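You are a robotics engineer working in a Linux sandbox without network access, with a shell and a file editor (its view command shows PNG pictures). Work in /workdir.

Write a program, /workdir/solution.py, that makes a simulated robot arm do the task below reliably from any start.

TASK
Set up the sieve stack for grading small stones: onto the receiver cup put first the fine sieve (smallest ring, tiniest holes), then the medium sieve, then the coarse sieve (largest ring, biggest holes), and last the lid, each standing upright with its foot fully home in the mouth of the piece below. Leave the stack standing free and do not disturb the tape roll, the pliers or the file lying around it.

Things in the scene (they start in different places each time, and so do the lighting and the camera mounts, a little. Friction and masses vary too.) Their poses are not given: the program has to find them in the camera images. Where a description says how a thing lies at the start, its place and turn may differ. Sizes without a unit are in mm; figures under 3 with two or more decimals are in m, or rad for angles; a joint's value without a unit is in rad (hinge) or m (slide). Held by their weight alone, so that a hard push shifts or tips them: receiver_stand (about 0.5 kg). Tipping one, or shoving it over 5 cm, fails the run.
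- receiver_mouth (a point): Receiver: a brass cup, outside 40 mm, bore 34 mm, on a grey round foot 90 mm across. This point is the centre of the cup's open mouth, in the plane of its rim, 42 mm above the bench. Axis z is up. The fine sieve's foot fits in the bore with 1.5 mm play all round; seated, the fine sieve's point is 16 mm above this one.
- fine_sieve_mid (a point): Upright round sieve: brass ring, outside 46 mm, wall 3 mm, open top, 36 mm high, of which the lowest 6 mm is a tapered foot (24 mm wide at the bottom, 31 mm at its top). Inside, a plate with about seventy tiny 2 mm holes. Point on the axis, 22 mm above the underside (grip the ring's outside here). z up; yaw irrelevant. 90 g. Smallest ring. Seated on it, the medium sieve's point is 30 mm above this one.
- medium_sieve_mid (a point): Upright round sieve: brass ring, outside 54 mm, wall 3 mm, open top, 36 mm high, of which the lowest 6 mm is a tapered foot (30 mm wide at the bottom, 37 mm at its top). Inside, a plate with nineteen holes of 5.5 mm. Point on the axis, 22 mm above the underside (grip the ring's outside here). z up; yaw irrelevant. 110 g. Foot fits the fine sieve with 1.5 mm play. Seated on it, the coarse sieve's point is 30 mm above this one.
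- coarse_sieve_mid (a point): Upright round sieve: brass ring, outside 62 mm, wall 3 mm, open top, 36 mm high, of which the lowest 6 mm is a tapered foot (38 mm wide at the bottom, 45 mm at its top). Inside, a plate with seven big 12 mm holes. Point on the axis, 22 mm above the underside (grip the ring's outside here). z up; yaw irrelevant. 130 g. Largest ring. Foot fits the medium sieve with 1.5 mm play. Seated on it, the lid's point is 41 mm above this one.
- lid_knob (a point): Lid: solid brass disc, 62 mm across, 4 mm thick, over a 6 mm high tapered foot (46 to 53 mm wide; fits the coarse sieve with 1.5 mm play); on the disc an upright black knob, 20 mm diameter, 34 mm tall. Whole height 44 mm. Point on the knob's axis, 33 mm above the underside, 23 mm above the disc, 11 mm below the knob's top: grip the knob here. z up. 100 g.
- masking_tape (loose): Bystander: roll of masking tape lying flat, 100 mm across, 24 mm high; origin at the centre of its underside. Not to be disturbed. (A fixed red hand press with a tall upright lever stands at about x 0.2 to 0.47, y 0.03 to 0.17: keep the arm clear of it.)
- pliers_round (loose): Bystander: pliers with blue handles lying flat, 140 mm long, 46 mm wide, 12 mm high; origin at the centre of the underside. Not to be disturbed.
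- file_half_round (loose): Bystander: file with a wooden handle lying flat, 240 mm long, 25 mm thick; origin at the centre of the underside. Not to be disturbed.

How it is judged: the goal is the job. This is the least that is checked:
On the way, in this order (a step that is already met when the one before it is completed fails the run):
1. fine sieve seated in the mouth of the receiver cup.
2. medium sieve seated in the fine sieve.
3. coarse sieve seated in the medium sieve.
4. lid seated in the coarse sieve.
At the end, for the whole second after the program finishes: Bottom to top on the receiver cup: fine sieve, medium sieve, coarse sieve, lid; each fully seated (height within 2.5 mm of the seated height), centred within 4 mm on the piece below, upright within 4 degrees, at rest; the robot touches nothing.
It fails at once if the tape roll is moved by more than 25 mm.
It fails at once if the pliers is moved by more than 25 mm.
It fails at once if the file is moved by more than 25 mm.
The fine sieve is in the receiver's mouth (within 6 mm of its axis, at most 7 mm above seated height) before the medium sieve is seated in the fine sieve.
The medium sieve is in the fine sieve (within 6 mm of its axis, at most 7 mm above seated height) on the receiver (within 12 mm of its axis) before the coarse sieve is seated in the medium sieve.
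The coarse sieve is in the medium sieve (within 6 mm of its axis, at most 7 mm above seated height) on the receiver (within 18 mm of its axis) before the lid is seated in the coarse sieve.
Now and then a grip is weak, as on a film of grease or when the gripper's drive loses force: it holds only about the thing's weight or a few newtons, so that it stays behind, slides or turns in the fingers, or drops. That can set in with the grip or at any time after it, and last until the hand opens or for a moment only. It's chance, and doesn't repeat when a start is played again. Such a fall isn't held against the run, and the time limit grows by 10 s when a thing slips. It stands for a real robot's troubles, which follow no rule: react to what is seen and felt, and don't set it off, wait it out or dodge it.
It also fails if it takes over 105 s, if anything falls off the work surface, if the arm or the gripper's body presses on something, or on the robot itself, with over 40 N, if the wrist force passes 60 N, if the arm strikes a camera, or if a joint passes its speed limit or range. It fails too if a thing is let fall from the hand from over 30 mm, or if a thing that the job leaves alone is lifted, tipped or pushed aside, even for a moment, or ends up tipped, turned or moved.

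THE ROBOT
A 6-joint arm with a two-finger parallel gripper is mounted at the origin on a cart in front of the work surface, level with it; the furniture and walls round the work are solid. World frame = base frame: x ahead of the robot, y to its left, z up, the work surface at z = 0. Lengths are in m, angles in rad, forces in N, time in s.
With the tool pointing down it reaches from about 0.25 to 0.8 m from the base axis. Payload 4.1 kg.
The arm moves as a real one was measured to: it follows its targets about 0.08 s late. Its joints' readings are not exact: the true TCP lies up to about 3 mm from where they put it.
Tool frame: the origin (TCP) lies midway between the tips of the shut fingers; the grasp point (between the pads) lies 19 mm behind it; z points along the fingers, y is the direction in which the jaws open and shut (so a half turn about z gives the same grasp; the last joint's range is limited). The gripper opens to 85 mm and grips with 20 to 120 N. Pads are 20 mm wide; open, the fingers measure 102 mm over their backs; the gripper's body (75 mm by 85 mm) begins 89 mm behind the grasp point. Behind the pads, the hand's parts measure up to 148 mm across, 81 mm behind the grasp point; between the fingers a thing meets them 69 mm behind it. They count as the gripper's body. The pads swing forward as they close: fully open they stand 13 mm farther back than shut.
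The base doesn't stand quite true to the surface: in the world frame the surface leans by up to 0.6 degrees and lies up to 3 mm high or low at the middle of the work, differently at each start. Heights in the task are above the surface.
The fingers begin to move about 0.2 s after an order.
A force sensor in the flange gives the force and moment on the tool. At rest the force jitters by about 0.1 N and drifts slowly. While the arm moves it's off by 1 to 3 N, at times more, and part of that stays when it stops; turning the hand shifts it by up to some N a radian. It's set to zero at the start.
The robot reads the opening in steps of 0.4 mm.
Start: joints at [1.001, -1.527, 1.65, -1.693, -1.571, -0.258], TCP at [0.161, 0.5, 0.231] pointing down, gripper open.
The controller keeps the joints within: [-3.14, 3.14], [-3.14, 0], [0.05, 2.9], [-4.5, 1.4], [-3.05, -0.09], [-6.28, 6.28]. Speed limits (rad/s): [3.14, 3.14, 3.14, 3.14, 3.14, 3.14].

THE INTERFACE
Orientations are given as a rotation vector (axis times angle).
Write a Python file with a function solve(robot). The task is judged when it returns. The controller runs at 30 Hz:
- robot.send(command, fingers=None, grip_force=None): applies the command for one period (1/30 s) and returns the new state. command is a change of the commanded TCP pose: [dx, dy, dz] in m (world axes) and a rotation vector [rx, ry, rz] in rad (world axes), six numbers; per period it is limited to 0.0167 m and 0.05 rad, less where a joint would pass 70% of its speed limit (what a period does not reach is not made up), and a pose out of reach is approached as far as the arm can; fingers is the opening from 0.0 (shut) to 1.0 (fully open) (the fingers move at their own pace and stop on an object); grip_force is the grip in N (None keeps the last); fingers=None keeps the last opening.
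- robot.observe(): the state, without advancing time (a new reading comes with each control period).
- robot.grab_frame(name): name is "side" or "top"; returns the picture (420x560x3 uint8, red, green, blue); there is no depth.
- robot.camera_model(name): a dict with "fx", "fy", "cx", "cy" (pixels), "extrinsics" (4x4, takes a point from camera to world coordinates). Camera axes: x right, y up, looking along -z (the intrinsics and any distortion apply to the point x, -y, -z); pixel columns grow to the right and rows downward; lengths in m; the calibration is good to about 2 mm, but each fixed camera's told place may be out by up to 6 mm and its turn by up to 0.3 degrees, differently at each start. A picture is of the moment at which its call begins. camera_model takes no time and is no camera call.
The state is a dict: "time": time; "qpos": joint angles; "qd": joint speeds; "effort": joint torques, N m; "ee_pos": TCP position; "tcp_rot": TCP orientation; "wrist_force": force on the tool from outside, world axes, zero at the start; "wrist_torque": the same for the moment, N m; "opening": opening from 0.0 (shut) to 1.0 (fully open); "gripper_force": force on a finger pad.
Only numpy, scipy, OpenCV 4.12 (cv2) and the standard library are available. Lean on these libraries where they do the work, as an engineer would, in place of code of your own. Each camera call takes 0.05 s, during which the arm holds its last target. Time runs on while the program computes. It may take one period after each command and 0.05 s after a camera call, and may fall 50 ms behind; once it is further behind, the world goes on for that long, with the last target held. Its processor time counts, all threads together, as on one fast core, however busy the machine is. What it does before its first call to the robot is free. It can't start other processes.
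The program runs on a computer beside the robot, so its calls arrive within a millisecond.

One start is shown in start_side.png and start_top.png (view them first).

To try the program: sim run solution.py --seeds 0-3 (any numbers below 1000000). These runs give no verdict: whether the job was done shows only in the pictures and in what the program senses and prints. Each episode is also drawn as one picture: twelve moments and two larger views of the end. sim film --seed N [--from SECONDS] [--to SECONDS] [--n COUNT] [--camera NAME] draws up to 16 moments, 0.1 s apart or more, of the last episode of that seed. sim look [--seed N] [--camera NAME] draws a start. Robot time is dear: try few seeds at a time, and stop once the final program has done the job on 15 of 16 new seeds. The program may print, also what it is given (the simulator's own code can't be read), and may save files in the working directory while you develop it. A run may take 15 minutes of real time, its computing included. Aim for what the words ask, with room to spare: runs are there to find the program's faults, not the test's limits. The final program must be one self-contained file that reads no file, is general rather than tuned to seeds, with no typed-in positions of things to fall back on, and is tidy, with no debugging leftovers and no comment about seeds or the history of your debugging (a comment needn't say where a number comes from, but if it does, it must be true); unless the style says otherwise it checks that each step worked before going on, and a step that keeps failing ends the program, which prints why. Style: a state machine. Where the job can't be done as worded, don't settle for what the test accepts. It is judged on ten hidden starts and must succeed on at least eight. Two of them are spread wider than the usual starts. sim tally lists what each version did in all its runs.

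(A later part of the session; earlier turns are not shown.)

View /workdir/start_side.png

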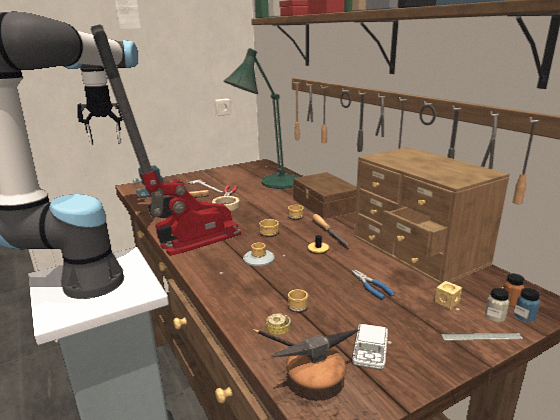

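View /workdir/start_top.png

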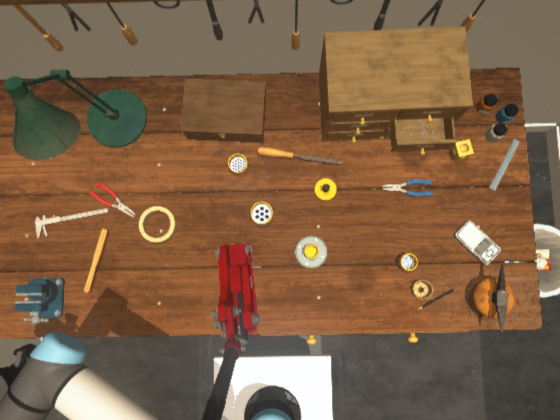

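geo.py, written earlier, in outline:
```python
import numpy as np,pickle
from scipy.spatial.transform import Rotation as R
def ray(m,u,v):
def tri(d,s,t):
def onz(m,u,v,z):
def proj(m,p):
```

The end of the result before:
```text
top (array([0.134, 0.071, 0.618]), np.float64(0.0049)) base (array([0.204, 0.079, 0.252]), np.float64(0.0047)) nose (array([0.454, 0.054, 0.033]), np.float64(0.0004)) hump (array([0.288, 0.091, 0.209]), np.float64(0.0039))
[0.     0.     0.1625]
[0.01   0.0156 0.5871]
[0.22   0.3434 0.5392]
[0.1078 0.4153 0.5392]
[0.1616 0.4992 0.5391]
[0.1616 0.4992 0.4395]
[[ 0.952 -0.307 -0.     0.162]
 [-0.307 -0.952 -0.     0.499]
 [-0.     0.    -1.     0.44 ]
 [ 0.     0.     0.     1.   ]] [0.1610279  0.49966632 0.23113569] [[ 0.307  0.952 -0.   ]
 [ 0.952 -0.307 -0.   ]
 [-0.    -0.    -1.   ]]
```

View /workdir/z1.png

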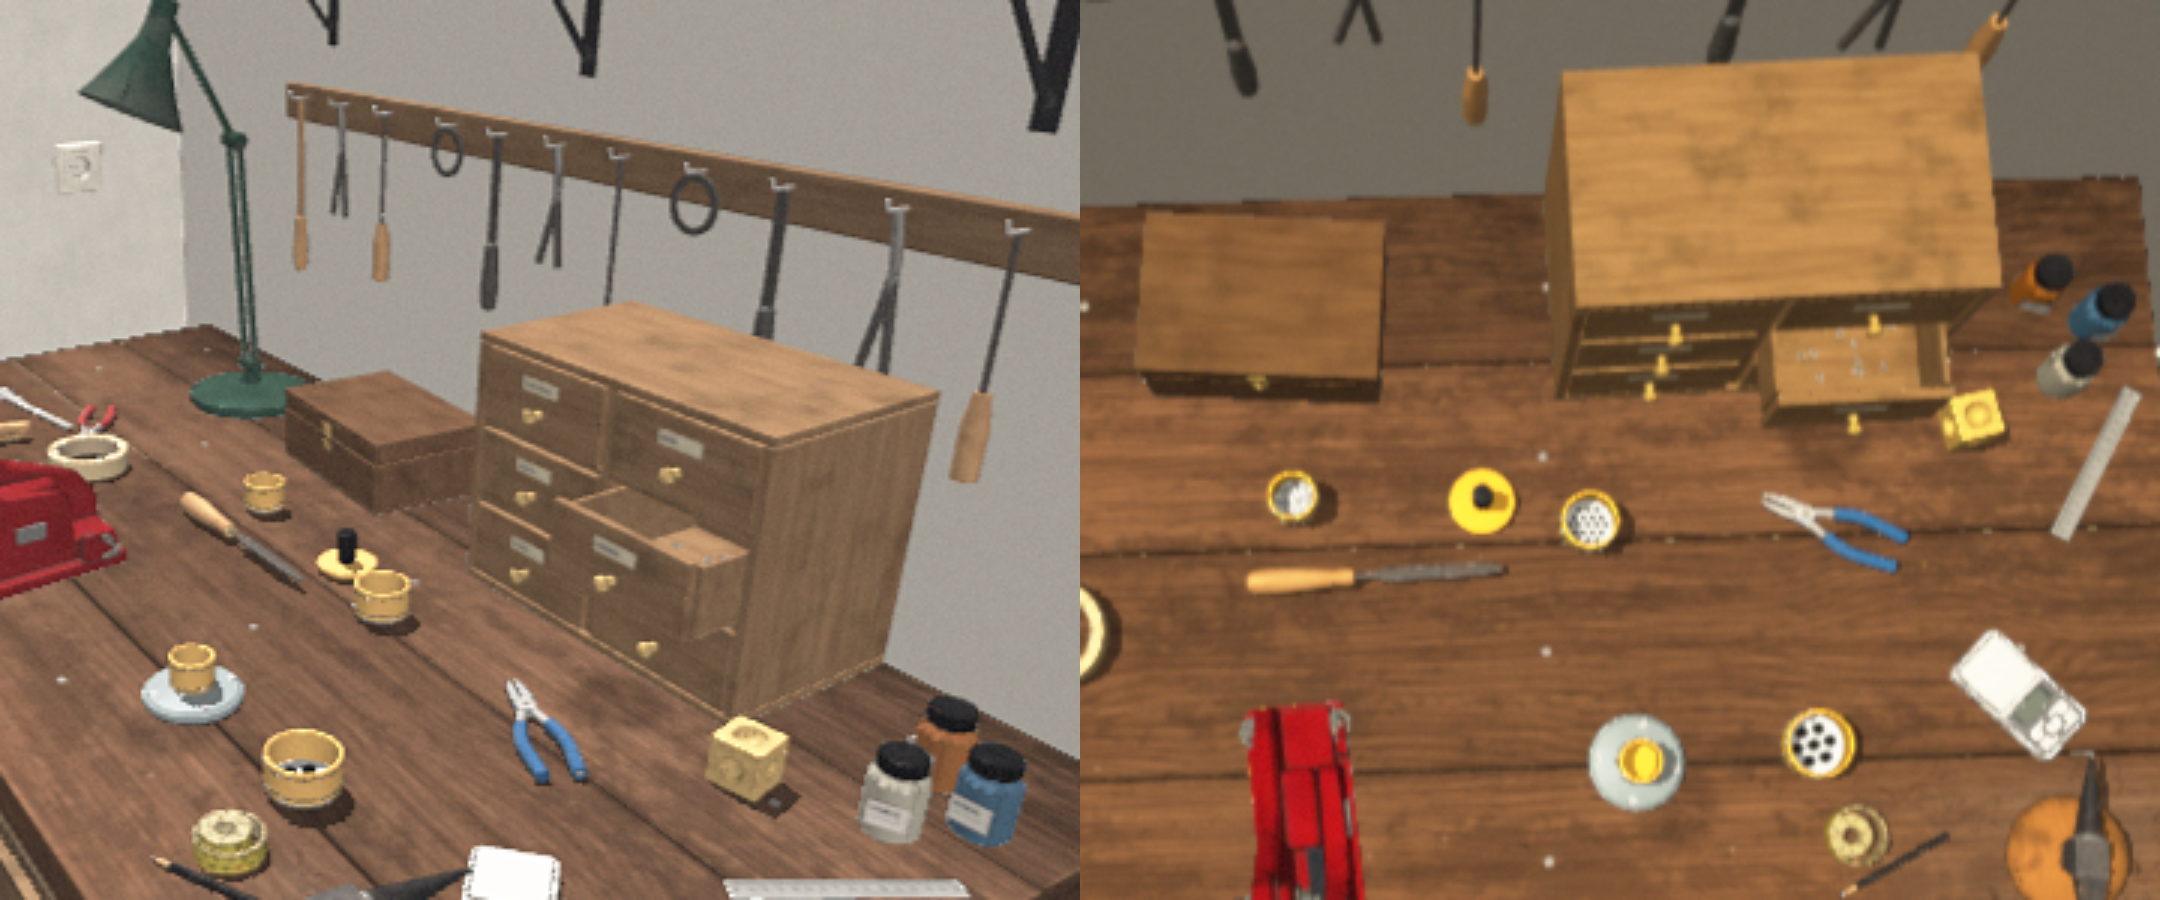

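```bash
cd /workdir; cat > clear.py <<'E'
from geo import *
d=pickle.load(open('data/s2.pkl','rb'))
f=lambda s,t:tri(d,(s[0]/3+200,s[1]/3+50),((t[0]-1080)/3+160,t[1]/3))
print('chest',f((483,335),(1575,305)),f((775,442),(1998,285)),'drawer',f((693,575),(1950,388)),f((558,500),(1765,398)),'box',f((378,452),(1382,375)),f((287,385),(1137,370)))
for s in range(4):
    dd=pickle.load(open(f'data/s{s}.pkl','rb'))
    print(s,[proj(dd[c+'_m'],[[.134,.071,.618],[.204,.079,.252]]).round() .tolist() for c in('side','top')])
def ik(p):
    w=np.array([p[0],p[1],p[2]+0.308]); rr=np.hypot(*w[:2]); q1=np.arctan2(w[1],w[0])-np.arcsin(.1333/rr)
    r=np.sqrt(rr**2-.1333**2)-.0997; h=w[2]-.1625; D=np.hypot(r,h)
    q3=np.arccos((D*D-.425**2-.3922**2)/(2*.425*.3922)); q2=-(np.arctan2(h,r)+np.arctan2(.3922*np.sin(q3),.425+.3922*np.cos(q3)))
    return np.array([q1,q2,q3,-np.pi/2-q2-q3,-np.pi/2,0])
L=np.linspace([.204,.079,.252],[.134,.071,.61],40)
def clr(q):
    T=fk(q);n=np.array([-np.sin(q[0]),np.cos(q[0]),0]);P=[t[:3,3] for t in T]
    out=[]
    for a,b,r in[(P[0]+.138*n,P[1]+.138*n,.045),(P[1]+.138*n,P[1],.058),(P[1],P[2],.04)]:
        S=np.linspace(a,b,40);out.append(np.linalg.norm(S[:,None]-L,axis=2).min()-r-.016)
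    return out
if __name__=='__main__':
  print(ik([.161,.5,.231]))
  for z in(.01,.15):
    print('z',z);ys=np.arange(.3,-.41,-.05);print('    ',ys.round(2))
    for x in np.arange(.75,.3,-.05):
        print('%.2f'%x,' '.join('%4d%s'%(1000*min(c),'uef'[np.argmin(c)]) for c in[clr(ik([x,y,z])) for y in ys]))
E
python3 clear.py
```

```text
chest (array([ 0.751, -0.153,  0.259]), np.float64(0.0018)) (array([ 0.757, -0.489,  0.256]), np.float64(0.0019)) drawer (array([ 0.702, -0.479,  0.155]), np.float64(0.0035)) (array([ 0.701, -0.322,  0.16 ]), np.float64(0.0006)) box (array([0.752, 0.011, 0.086]), np.float64(0.0039)) (array([0.763, 0.231, 0.1  ]), np.float64(0.0003))
0 [[[98.0, 20.0], [150.0, 167.0]], [[210.0, 435.0], [232.0, 349.0]]]
1 [[[93.0, 11.0], [147.0, 159.0]], [[207.0, 427.0], [228.0, 338.0]]]
2 [[[99.0, 29.0], [150.0, 174.0]], [[208.0, 420.0], [231.0, 340.0]]]
3 [[[111.0, 7.0], [154.0, 156.0]], [[205.0, 420.0], [229.0, 339.0]]]
[ 1.00270586 -1.52573745  1.64860792 -1.69366679 -1.57079633  0.        ]
z 0.01
     [ 0.3   0.25  0.2   0.15  0.1   0.05  0.   -0.05 -0.1  -0.15 -0.2  -0.25
 -0.3  -0.35 -0.4 ]
0.75   41u   29u   16u    4u   -7u  -19u  -31u  -42u  -53u  -55u  -46u  -37u  -28u  -19u  -11u
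0.70   40e   30u   18u    5u   -6u  -19u  -31u  -42u  -54u  -54u  -45u  -35u  -26u  -17u   -9u
0.65   12e    3e   -2e   -6e   -6e  -18u  -31u  -43u  -55u  -54u  -43u  -33u  -24u  -15u   -7u
0.60  -15e  -26e  -34e  -38e  -39e  -36e  -30u  -42u  -54u  -54u  -42u  -32u  -22u  -12u   -4u
0.55  -45e  -57e  -67e  -70e  -73e  -70e  -63e  -52e  -54u  -53u  -42u  -30u  -20u  -10u   -1u
0.50  -70e  -56e  -45e  -38e  -36e  -39e  -47e  -59e  -69e  -55u  -42u  -30u  -18u   -7u    1u
0.45  -40e  -22e   -8e    0e    4e    1e   -6e  -21e  -41e  -66e  -52e  -31u  -17u   -5u    4u
0.40  -43f  -27f   -8f   11f   32f   48e   38e   21e   -2e  -31e  -59e  -45e  -18u   -3u    7u
0.35  -50f  -34f  -13f   11f   36f   60f   78f   69e   40e    5e  -31e  -58e  -31e   -2u   11u
z 0.15
     [ 0.3   0.25  0.2   0.15  0.1   0.05  0.   -0.05 -0.1  -0.15 -0.2  -0.25
 -0.3  -0.35 -0.4 ]
0.75   41u   28u   16u    5u   -6u  -18u  -29u  -40u  -51u  -56u  -48u  -39u  -29u  -20u  -11u
0.70   15e    4e   -4e   -9e  -11e  -16u  -28u  -39u  -50u  -58u  -48u  -39u  -29u  -20u  -11u
0.65  -20e  -33e  -42e  -48e  -50e  -49e  -43e  -37u  -49u  -56u  -49u  -38u  -28u  -18u  -10u
0.60  -57e  -70e  -64e  -57e  -54e  -56e  -62e  -72e  -59e  -55u  -51u  -39u  -28u  -18u   -8u
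0.55  -52e  -35e  -22e  -14e  -11e  -12e  -19e  -30e  -46e  -67e  -56e  -42u  -29u  -17u   -7u
0.50  -31f  -17f   -3f   11f   26f   34e   26e   13e   -4e  -27e  -54e  -60e  -33u  -18u   -6u
0.45  -35f  -21f   -5f   11f   27f   43f   57f   60e   39e   12e  -17e  -49e  -55e  -22u   -6u
0.40  -42f  -25f   -8f   10f   30f   48f   63f   76f   85e   54e   19e  -17e  -52e  -43e   -9u
0.35  -50f  -32f  -11f   10f   32f   53f   71f   85f   84u   68u   53u   14e  -27e  -56e  -24e
```

```bash
cd /workdir; cat > probe.py <<'E'
import numpy as np, cv2, pickle
def solve(robot):
    s=robot.observe(); p=s['ee_pos'].copy(); log=[]; fr=[]
    stop=False
    for g,v in [((.4,.38,.26),.15),((.68,.25,.24),.06),((.68,.1,.24),.03),((.62,-.1,.2),.03),((.5,-.15,.15),.04),((.42,-.3,.15),.05)]:
        g=np.array(g); n=int(np.linalg.norm(g-p)/v*30); d=(g-p)/n
        for i in range(n):
            s=robot.send([*d,0,0,0]); p=p+d
            log.append([s['time'],*s['ee_pos'],*p,*s['effort'],*s['wrist_force'],*s['qpos']])
            if i>15 and abs(s['effort'][0])>16: stop=True;break
        for i in range(12): s=robot.send([0]*6)
        print(g,s['time'],(s['ee_pos']-p).round(4),s['effort'].round(1),s['wrist_force'].round(2),stop)
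        fr.append((s,robot.grab_frame('side'),robot.grab_frame('top')))
        if stop:break
    pickle.dump((np.array(log),fr),open('/workdir/data/probe.pkl','wb'))
E
sim run probe.py --seeds 2; python3 -c "
import pickle,cv2,numpy as np
log,fr=pickle.load(open('data/probe.pkl','rb'))
np.set_printoptions(suppress=True,linewidth=200,precision=3)
print(log[::20][:,[0,1,2,3,7,8,9,13,14,15]])
ims=[np.vstack(f[1:]) for f in fr[1:5]]
cv2.imwrite('z1.png',np.hstack(ims)[...,::-1])"
```

View /workdir/z1.png

```text
seed 2: ran (30.07 s)
  peaks (forces smoothed over 0.04 s; joint_speed as a share of its limit): {'wrist_N': 1.76, 'joint_speed': 0.09}
  printed:
    [0.4  0.38 0.26] 2.1667 [ 0.  0. -0.] [ -0.2 -28.  -23.1  -2.5   0.   -0. ] [ 0.11 -0.3   0.04] False
    [0.68 0.25 0.24] 7.8 [ 0.     -0.      0.0001] [ -0.3 -46.7 -23.   -2.5   0.    0. ] [-0.56 -0.36 -0.31] False
    [0.68 0.1  0.24] 13.2667 [0. 0. 0.] [ -0.3 -42.5 -23.1  -2.5   0.   -0.1] [ 0.04 -0.21 -0.19] False
    [ 0.62 -0.1   0.2 ] 20.8333 [0. 0. 0.] [ -0.3 -36.3 -22.9  -2.5   0.    0. ] [ 0.31 -0.3  -0.49] False
    [ 0.5  -0.15  0.15] 24.8 [ 0. -0.  0.] [ -0.3 -25.6 -22.1  -2.4   0.    0. ] [ 0.35 -0.17  0.03] False
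    [ 0.42 -0.3   0.15] 28.6667 [ 0. -0.  0.] [ -0.3 -24.7 -22.1  -2.5  -0.    0. ] [ 0.37 -0.08  0.04] False
seed 2 drawn, picture: /workdir/pics/film_5_2.png
1 run
[[  0.033   0.161   0.5     0.231 -10.638 -26.939 -22.846  -2.325   0.992  -0.214]
 [  0.7     0.247   0.457   0.241  -0.542 -24.219 -23.249   1.036   0.615   0.167]
 [  1.367   0.337   0.412   0.252  -0.368 -25.554 -23.466  -0.29   -0.791  -1.443]
 [  2.533   0.411   0.375   0.259  -0.257 -28.344 -23.149  -0.191   0.273  -0.376]
 [  3.2     0.447   0.358   0.257  -0.271 -30.144 -23.211  -0.484  -0.566   0.328]
 [  3.867   0.484   0.341   0.254  -0.222 -32.145 -23.213  -0.139  -0.396   0.752]
 [  4.533   0.52    0.324   0.251  -0.296 -34.335 -23.231  -1.198  -0.02    0.866]
 [  5.2     0.556   0.307   0.249  -0.297 -36.86  -23.281  -0.245  -0.08   -0.798]
 [  5.867   0.593   0.291   0.246  -0.306 -39.46  -23.327  -0.469  -1.531   0.059]
 [  6.533   0.629   0.274   0.244  -0.254 -42.226 -23.327   1.235  -0.765   0.066]
 [  7.2     0.665   0.257   0.241  -0.386 -45.198 -23.36   -0.631  -0.27    0.157]
 [  8.367   0.68    0.238   0.24   -0.33  -46.25  -23.002  -0.275   0.026   0.029]
 [  9.033   0.68    0.218   0.24   -0.291 -45.606 -23.02   -0.606  -0.027  -0.642]
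 [  9.7     0.68    0.198   0.24   -0.327 -44.92  -23.022   0.437  -0.379   0.243]
 [ 10.367   0.68    0.178   0.24   -0.371 -44.275 -23.046  -0.102  -0.537  -0.054]
 [ 11.033   0.68    0.157   0.24   -0.326 -43.674 -23.032   0.094  -0.7    -0.047]
 [ 11.7     0.68    0.137   0.24   -0.353 -43.285 -23.09    0.124  -0.283  -0.132]
 [ 12.367   0.68    0.117   0.24   -0.264 -42.888 -23.083   0.      0.36   -0.041]
 [ 13.533   0.679   0.097   0.239  -0.421 -42.575 -23.003  -0.244   0.479  -0.084]
 [ 14.2     0.674   0.078   0.236  -0.387 -41.625 -23.094   0.18   -0.321   0.121]
 [ 14.867   0.668   0.059   0.232  -0.36  -40.843 -23.038   0.262  -0.238  -0.031]
 [ 15.533   0.662   0.041   0.228  -0.379 -40.052 -23.008  -0.52   -0.012   0.028]
 [ 16.2     0.657   0.022   0.224  -0.36  -39.301 -23.001   0.487  -0.286  -0.019]
 [ 16.867   0.651   0.003   0.221  -0.399 -38.688 -22.978  -0.293  -1.025   0.099]
 [ 17.533   0.645  -0.016   0.217  -0.408 -38.157 -22.912   0.519   0.277  -0.181]
 [ 18.2     0.64   -0.035   0.213  -0.392 -37.675 -23.021   0.383  -0.112   0.681]
 [ 18.867   0.634  -0.054   0.209  -0.372 -37.072 -22.937   0.678   0.239  -0.014]
 [ 19.533   0.628  -0.073   0.206  -0.38  -36.761 -22.935   0.069  -0.165  -0.309]
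 [ 20.2     0.623  -0.091   0.202  -0.272 -36.448 -22.886  -0.111   0.469  -0.294]
 [ 21.367   0.607  -0.105   0.195  -0.386 -35.226 -22.626   0.057   0.028  -0.17 ]
 [ 22.033   0.584  -0.115   0.185  -0.347 -33.032 -22.586   0.473  -0.728   0.246]
 [ 22.7     0.561  -0.125   0.176  -0.363 -31.069 -22.431   0.362  -0.053   0.928]
 [ 23.367   0.538  -0.134   0.166  -0.446 -28.993 -22.223   0.131   0.602   0.909]
 [ 24.033   0.515  -0.144   0.156  -0.347 -27.008 -22.1    -0.037  -0.328  -0.34 ]
 [ 25.2     0.495  -0.16    0.15   -0.404 -25.515 -22.106   0.43    0.355  -1.097]
 [ 25.867   0.479  -0.19    0.15   -0.344 -24.837 -21.988   0.674  -0.036  -0.214]
 [ 26.533   0.463  -0.22    0.15   -0.379 -24.605 -22.073  -0.048  -0.793  -0.106]
 [ 27.2     0.447  -0.249   0.15   -0.446 -24.453 -22.123   0.543  -0.304  -1.024]
 [ 27.867   0.431  -0.279   0.15   -0.43  -24.605 -22.021  -0.368  -0.182  -0.167]]
```

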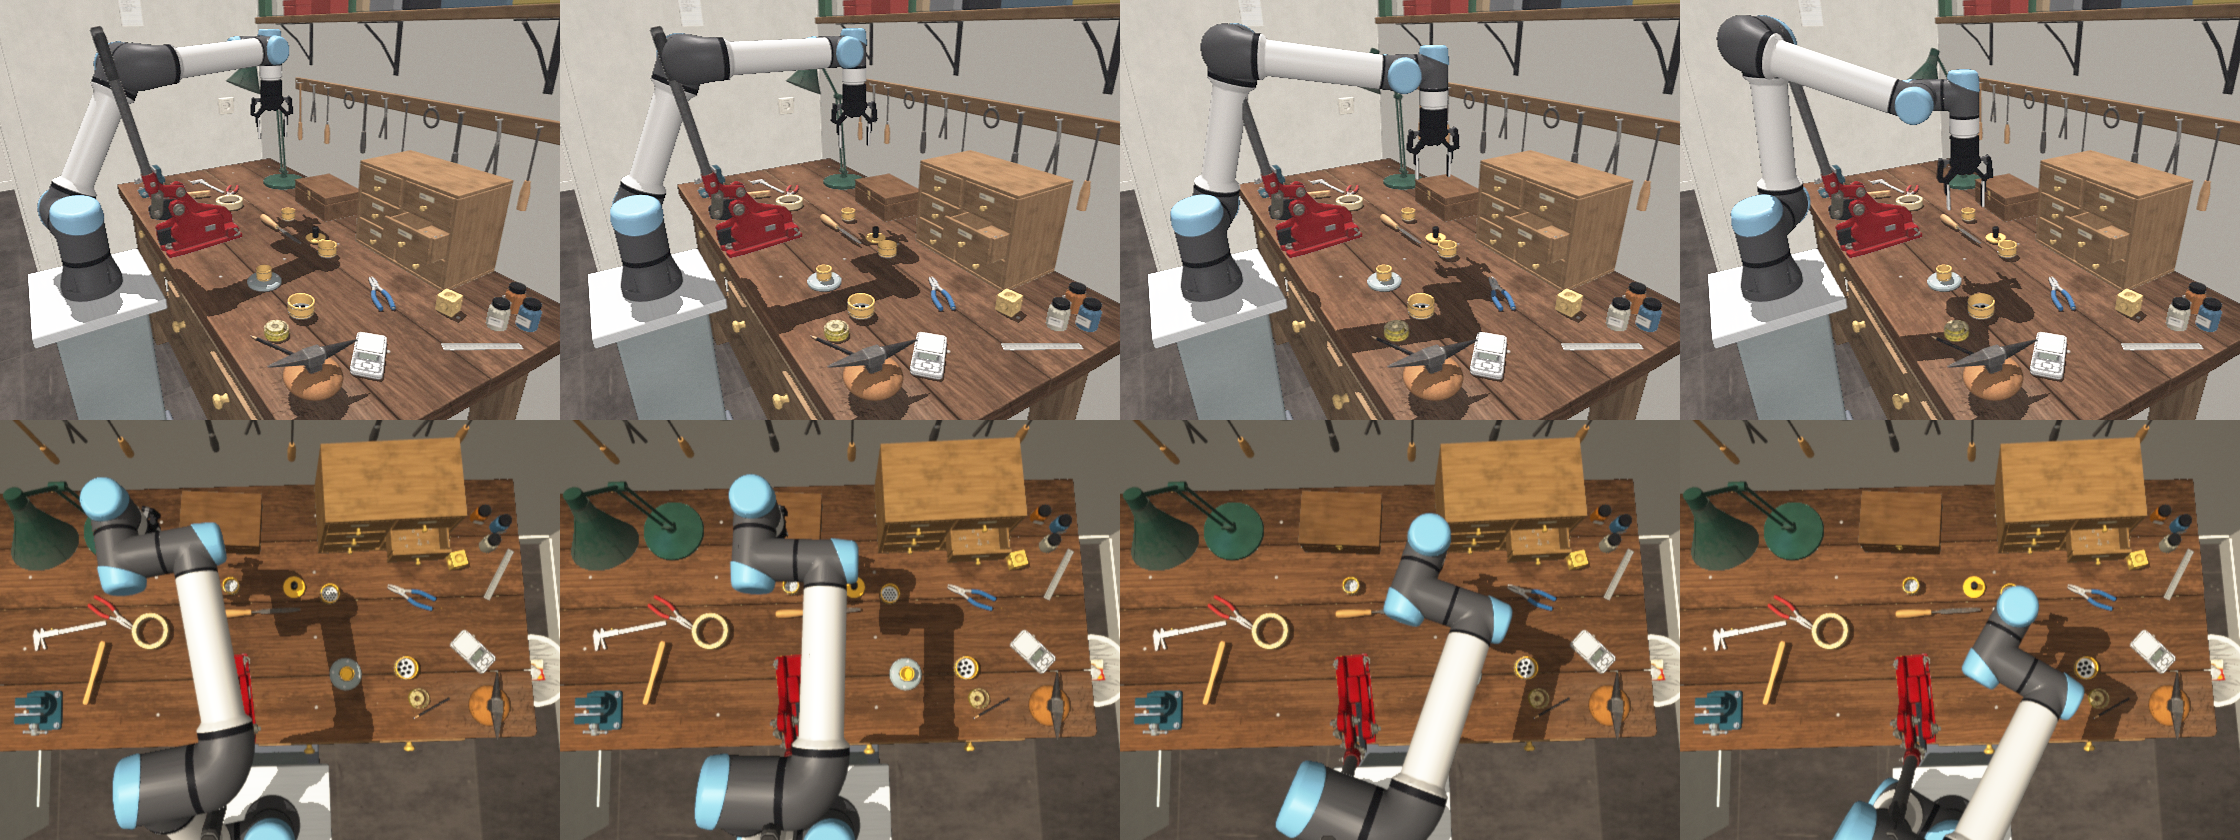

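```bash
cd /workdir; cat > v1.py <<'E'
import cv2,numpy as np
rows=[]
for s in [1,2,6,11,17,5,20,23]:
    im=cv2.imread(f'looks/top_{s}.png'); f=im.astype(np.float32)+1
    B,G,R=f[...,0],f[...,1],f[...,2]
    bg=cv2.medianBlur(im,51).astype(np.float32)
    g=G/R; gb=bg[...,1]/bg[...,2]
    m=((g-gb>.1)&(G>70)).astype(np.uint8); m[:130]=0;m[305:]=0;m[:,:160]=0;m[:,445:]=0
    m=cv2.morphologyEx(m,cv2.MORPH_CLOSE,np.ones((3,3)))
    n,l,st,c=cv2.connectedComponentsWithStats(m)
    k=[i for i in range(1,n) if 12<st[i,2]<40 and abs(st[i,2]-st[i,3])<5][:6]
    A=[];Bs=[]
    for i in k:
        x,y=c[i].astype(int);A.append(im[y-20:y+20,x-20:x+20]);Bs.append(cv2.cvtColor(np.clip((g[y-20:y+20,x-20:x+20]-.5)*450,0,255).astype(np.uint8),cv2.COLOR_GRAY2BGR))
    z=[np.zeros((40,40,3),np.uint8)]*(6-len(A))
    rows.append(np.hstack(A+z+Bs+z))
cv2.imwrite('z1.png',cv2.resize(np.vstack(rows),None,fx=4,fy=4,interpolation=cv2.INTER_NEAREST))
import pickle
log,fr=pickle.load(open('data/probe.pkl','rb'))
a=fr[4][1][140:340,220:380,::-1];b=fr[0][1][140:340,220:380,::-1];c=fr[1][1][140:340,220:380,::-1]
a=np.hstack([a,c]);f=a.astype(np.float32)+1
g=cv2.cvtColor(np.clip(((f[...,1]-f[...,0])/f[...,2])*600,0,255).astype(np.uint8),cv2.COLOR_GRAY2BGR)
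cv2.imwrite('z2.png',cv2.resize(np.vstack([a,g]),None,fx=4,fy=4,interpolation=cv2.INTER_NEAREST))
E
python3 v1.py
```

View /workdir/z1.png

View /workdir/z2.png

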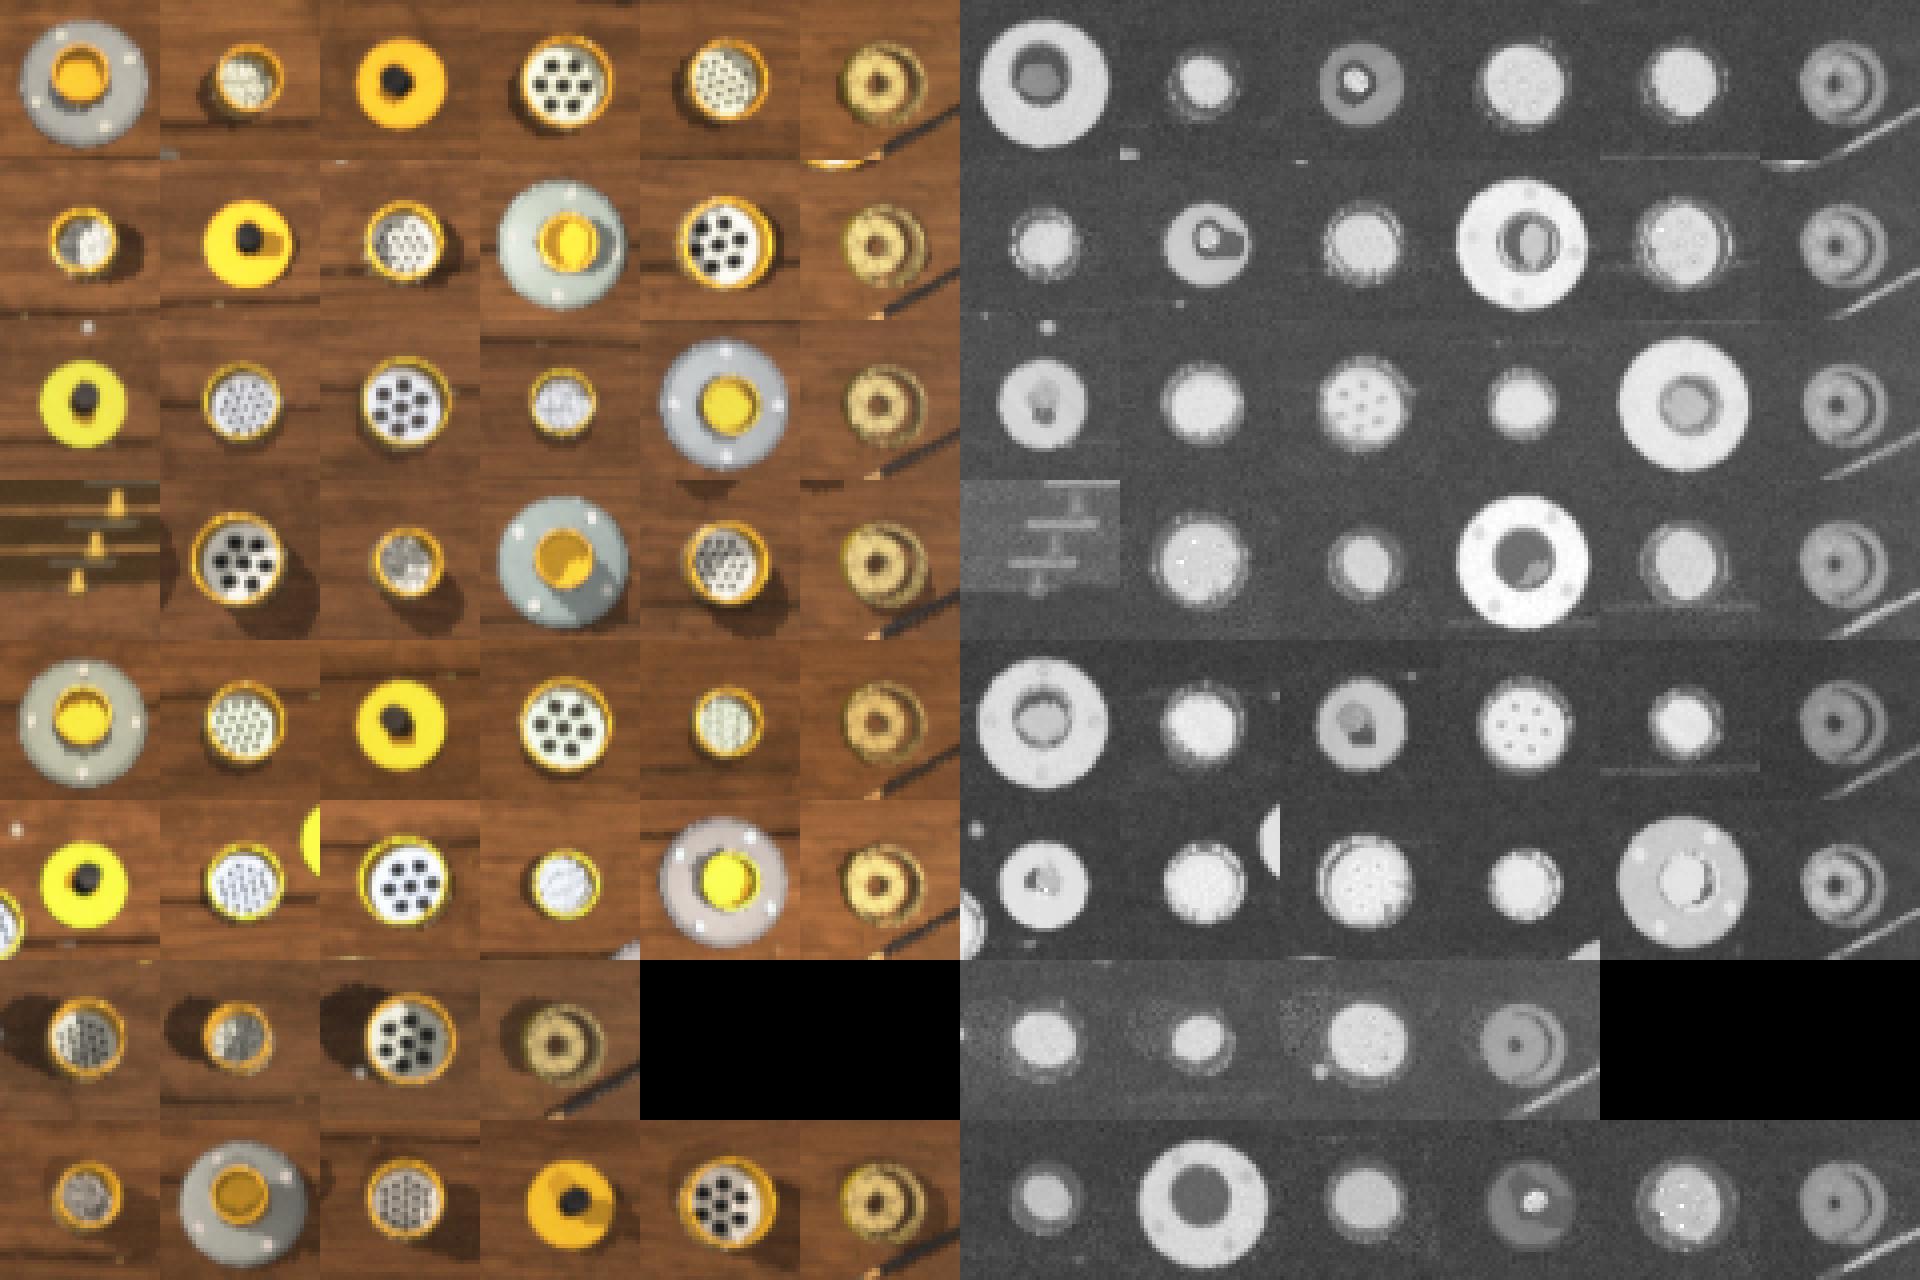

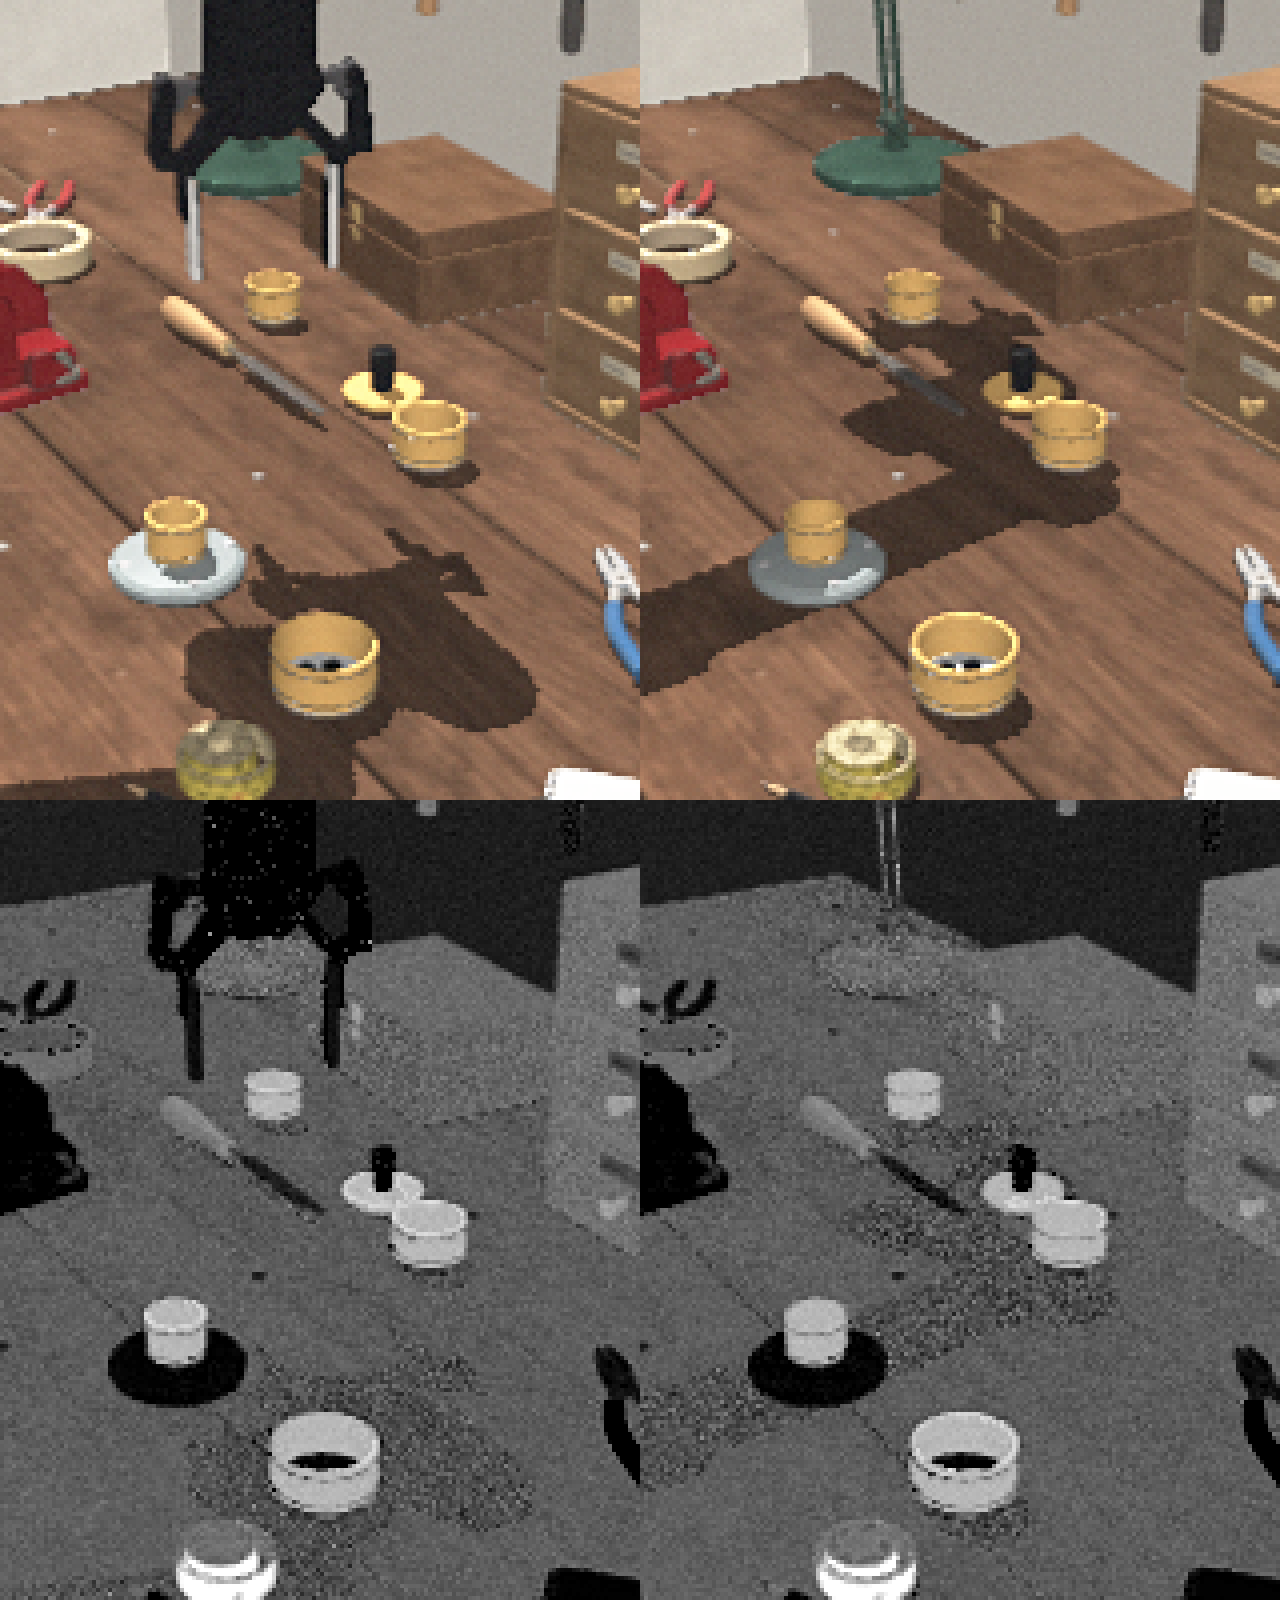

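```bash
cd /workdir; cat > v2.py <<'E'
import cv2,numpy as np,pickle
from geo import *
np.set_printoptions(linewidth=250)
log,fr=pickle.load(open('data/probe.pkl','rb'))
im=fr[4][1]
print(im[290:322,301].T); print(im[305,284:318].T)
print(im[260:294,264].T)
t=fr[0][2]; 
d=pickle.load(open('data/s2.pkl','rb'))
t=d['top'][0]; print(t[248,390:424].T);print(t[254,326:366].T)
d=pickle.load(open('data/s2.pkl','rb'))
cv2.imwrite('z1.png',np.hstack([cv2.resize(d['side'][0][20:220,180:340,::-1],None,fx=4,fy=4),cv2.resize(d['top'][0][0:200,0:200,::-1],None,fx=4,fy=4)]))
cv2.imwrite('z2.png',cv2.resize(d['side'][0][250:345,240:335,::-1],None,fx=11,fy=11,interpolation=cv2.INTER_NEAREST))
E
python3 v2.py
```

View /workdir/z1.png

View /workdir/z2.png

```text
[[ 65  70  62 205 212 212 216 211 217 217 214 219 218 173 161  75  20  55 210 167 126 207 216 212 214 216 171 174 204  90  63  63]
 [ 49  54  47 158 167 167 171 166 171 174 168 172 169 157 162  74  23  50 164 131 104 165 170 166 167 168 133 138 182  77  51  50]
 [ 42  44  44  97 101 101 105 102 104 104 101 105  99 139 160  72  23  42  97  79  75  99 104 102 101  99  83  89 147  62  45  43]]
[[ 62  64  61  92 126 136 173 176 162 159 158 123  97 118 153 161 122  75  49  38  64 138 149 148 152 228 255 255 227 144  80  69  68  74]
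 [ 46  53  51  73 105 110 135 139 145 159 159 124  97 119 153 161 123  74  50  40  64 138 152 149 151 193 252 236 177 118  64  54  49  60]
 [ 41  44  44  55  72  71  82  84 124 155 164 130  99 121 152 160 124  72  50  44  67 140 156 152 157 144 163 145 107  81  50  47  42  49]]
[[152 153 151 141 219 213 216 210 216 212 210 239 232 154 206 214 210 213 213 217 161 143 122 113 112 163 241 201 191 155 138  96 127 129]
 [115 113 113 104 166 166 172 164 170 166 162 198 186 128 163 168 165 169 168 168 133 130 126 120 115 169 247 210 198 160 146  95  94  96]
 [ 91  89  89  83 111 102 105  98 101 101 100 119 114  93 101 104 101 104 101 101  98 109 122 117 118 168 244 209 196 159 145  92  76  75]]
[[116 117 117 139 186 206 251 146  57  59 142 231 180  74  38  66 162 248 218 163 148 221 250 250 231 199 223 254 158  72  77 116 120 122]
 [ 79  79  82 105 139 167 218 122  55  57 138 227 175  72  36  64 157 246 212 159 143 217 249 248 211 150 171 241 122  50  53  78  80  84]
 [ 50  51  55  73  63 106  89  91  52  55 129 217 164  67  36  61 148 239 197 148 134 201 242 240 164  66  46  73  44  30  36  49  49  54]]
[[100  98  96 121 198 223 231 231 228 226 225 220 193 189 254 202 194 200 226 255 255 255 255 255 255 253 213 246 190 121 110 118 144 198 146 104  85  80  82  84]
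 [ 67  65  67 113 205 228 235 236 234 231 230 226 198 161 240 153 140 146 167 237 241 241 242 242 241 225 164 226 161 119 115 121 143 199 150 100  63  58  57  59]
 [ 44  43  48 101 190 218 226 226 223 221 220 215 183  99  78  46  42  45  45  69  67  69  72  66  69  62  48  74  94 105 109 112 134 184 139  90  45  39  38  40]]
```

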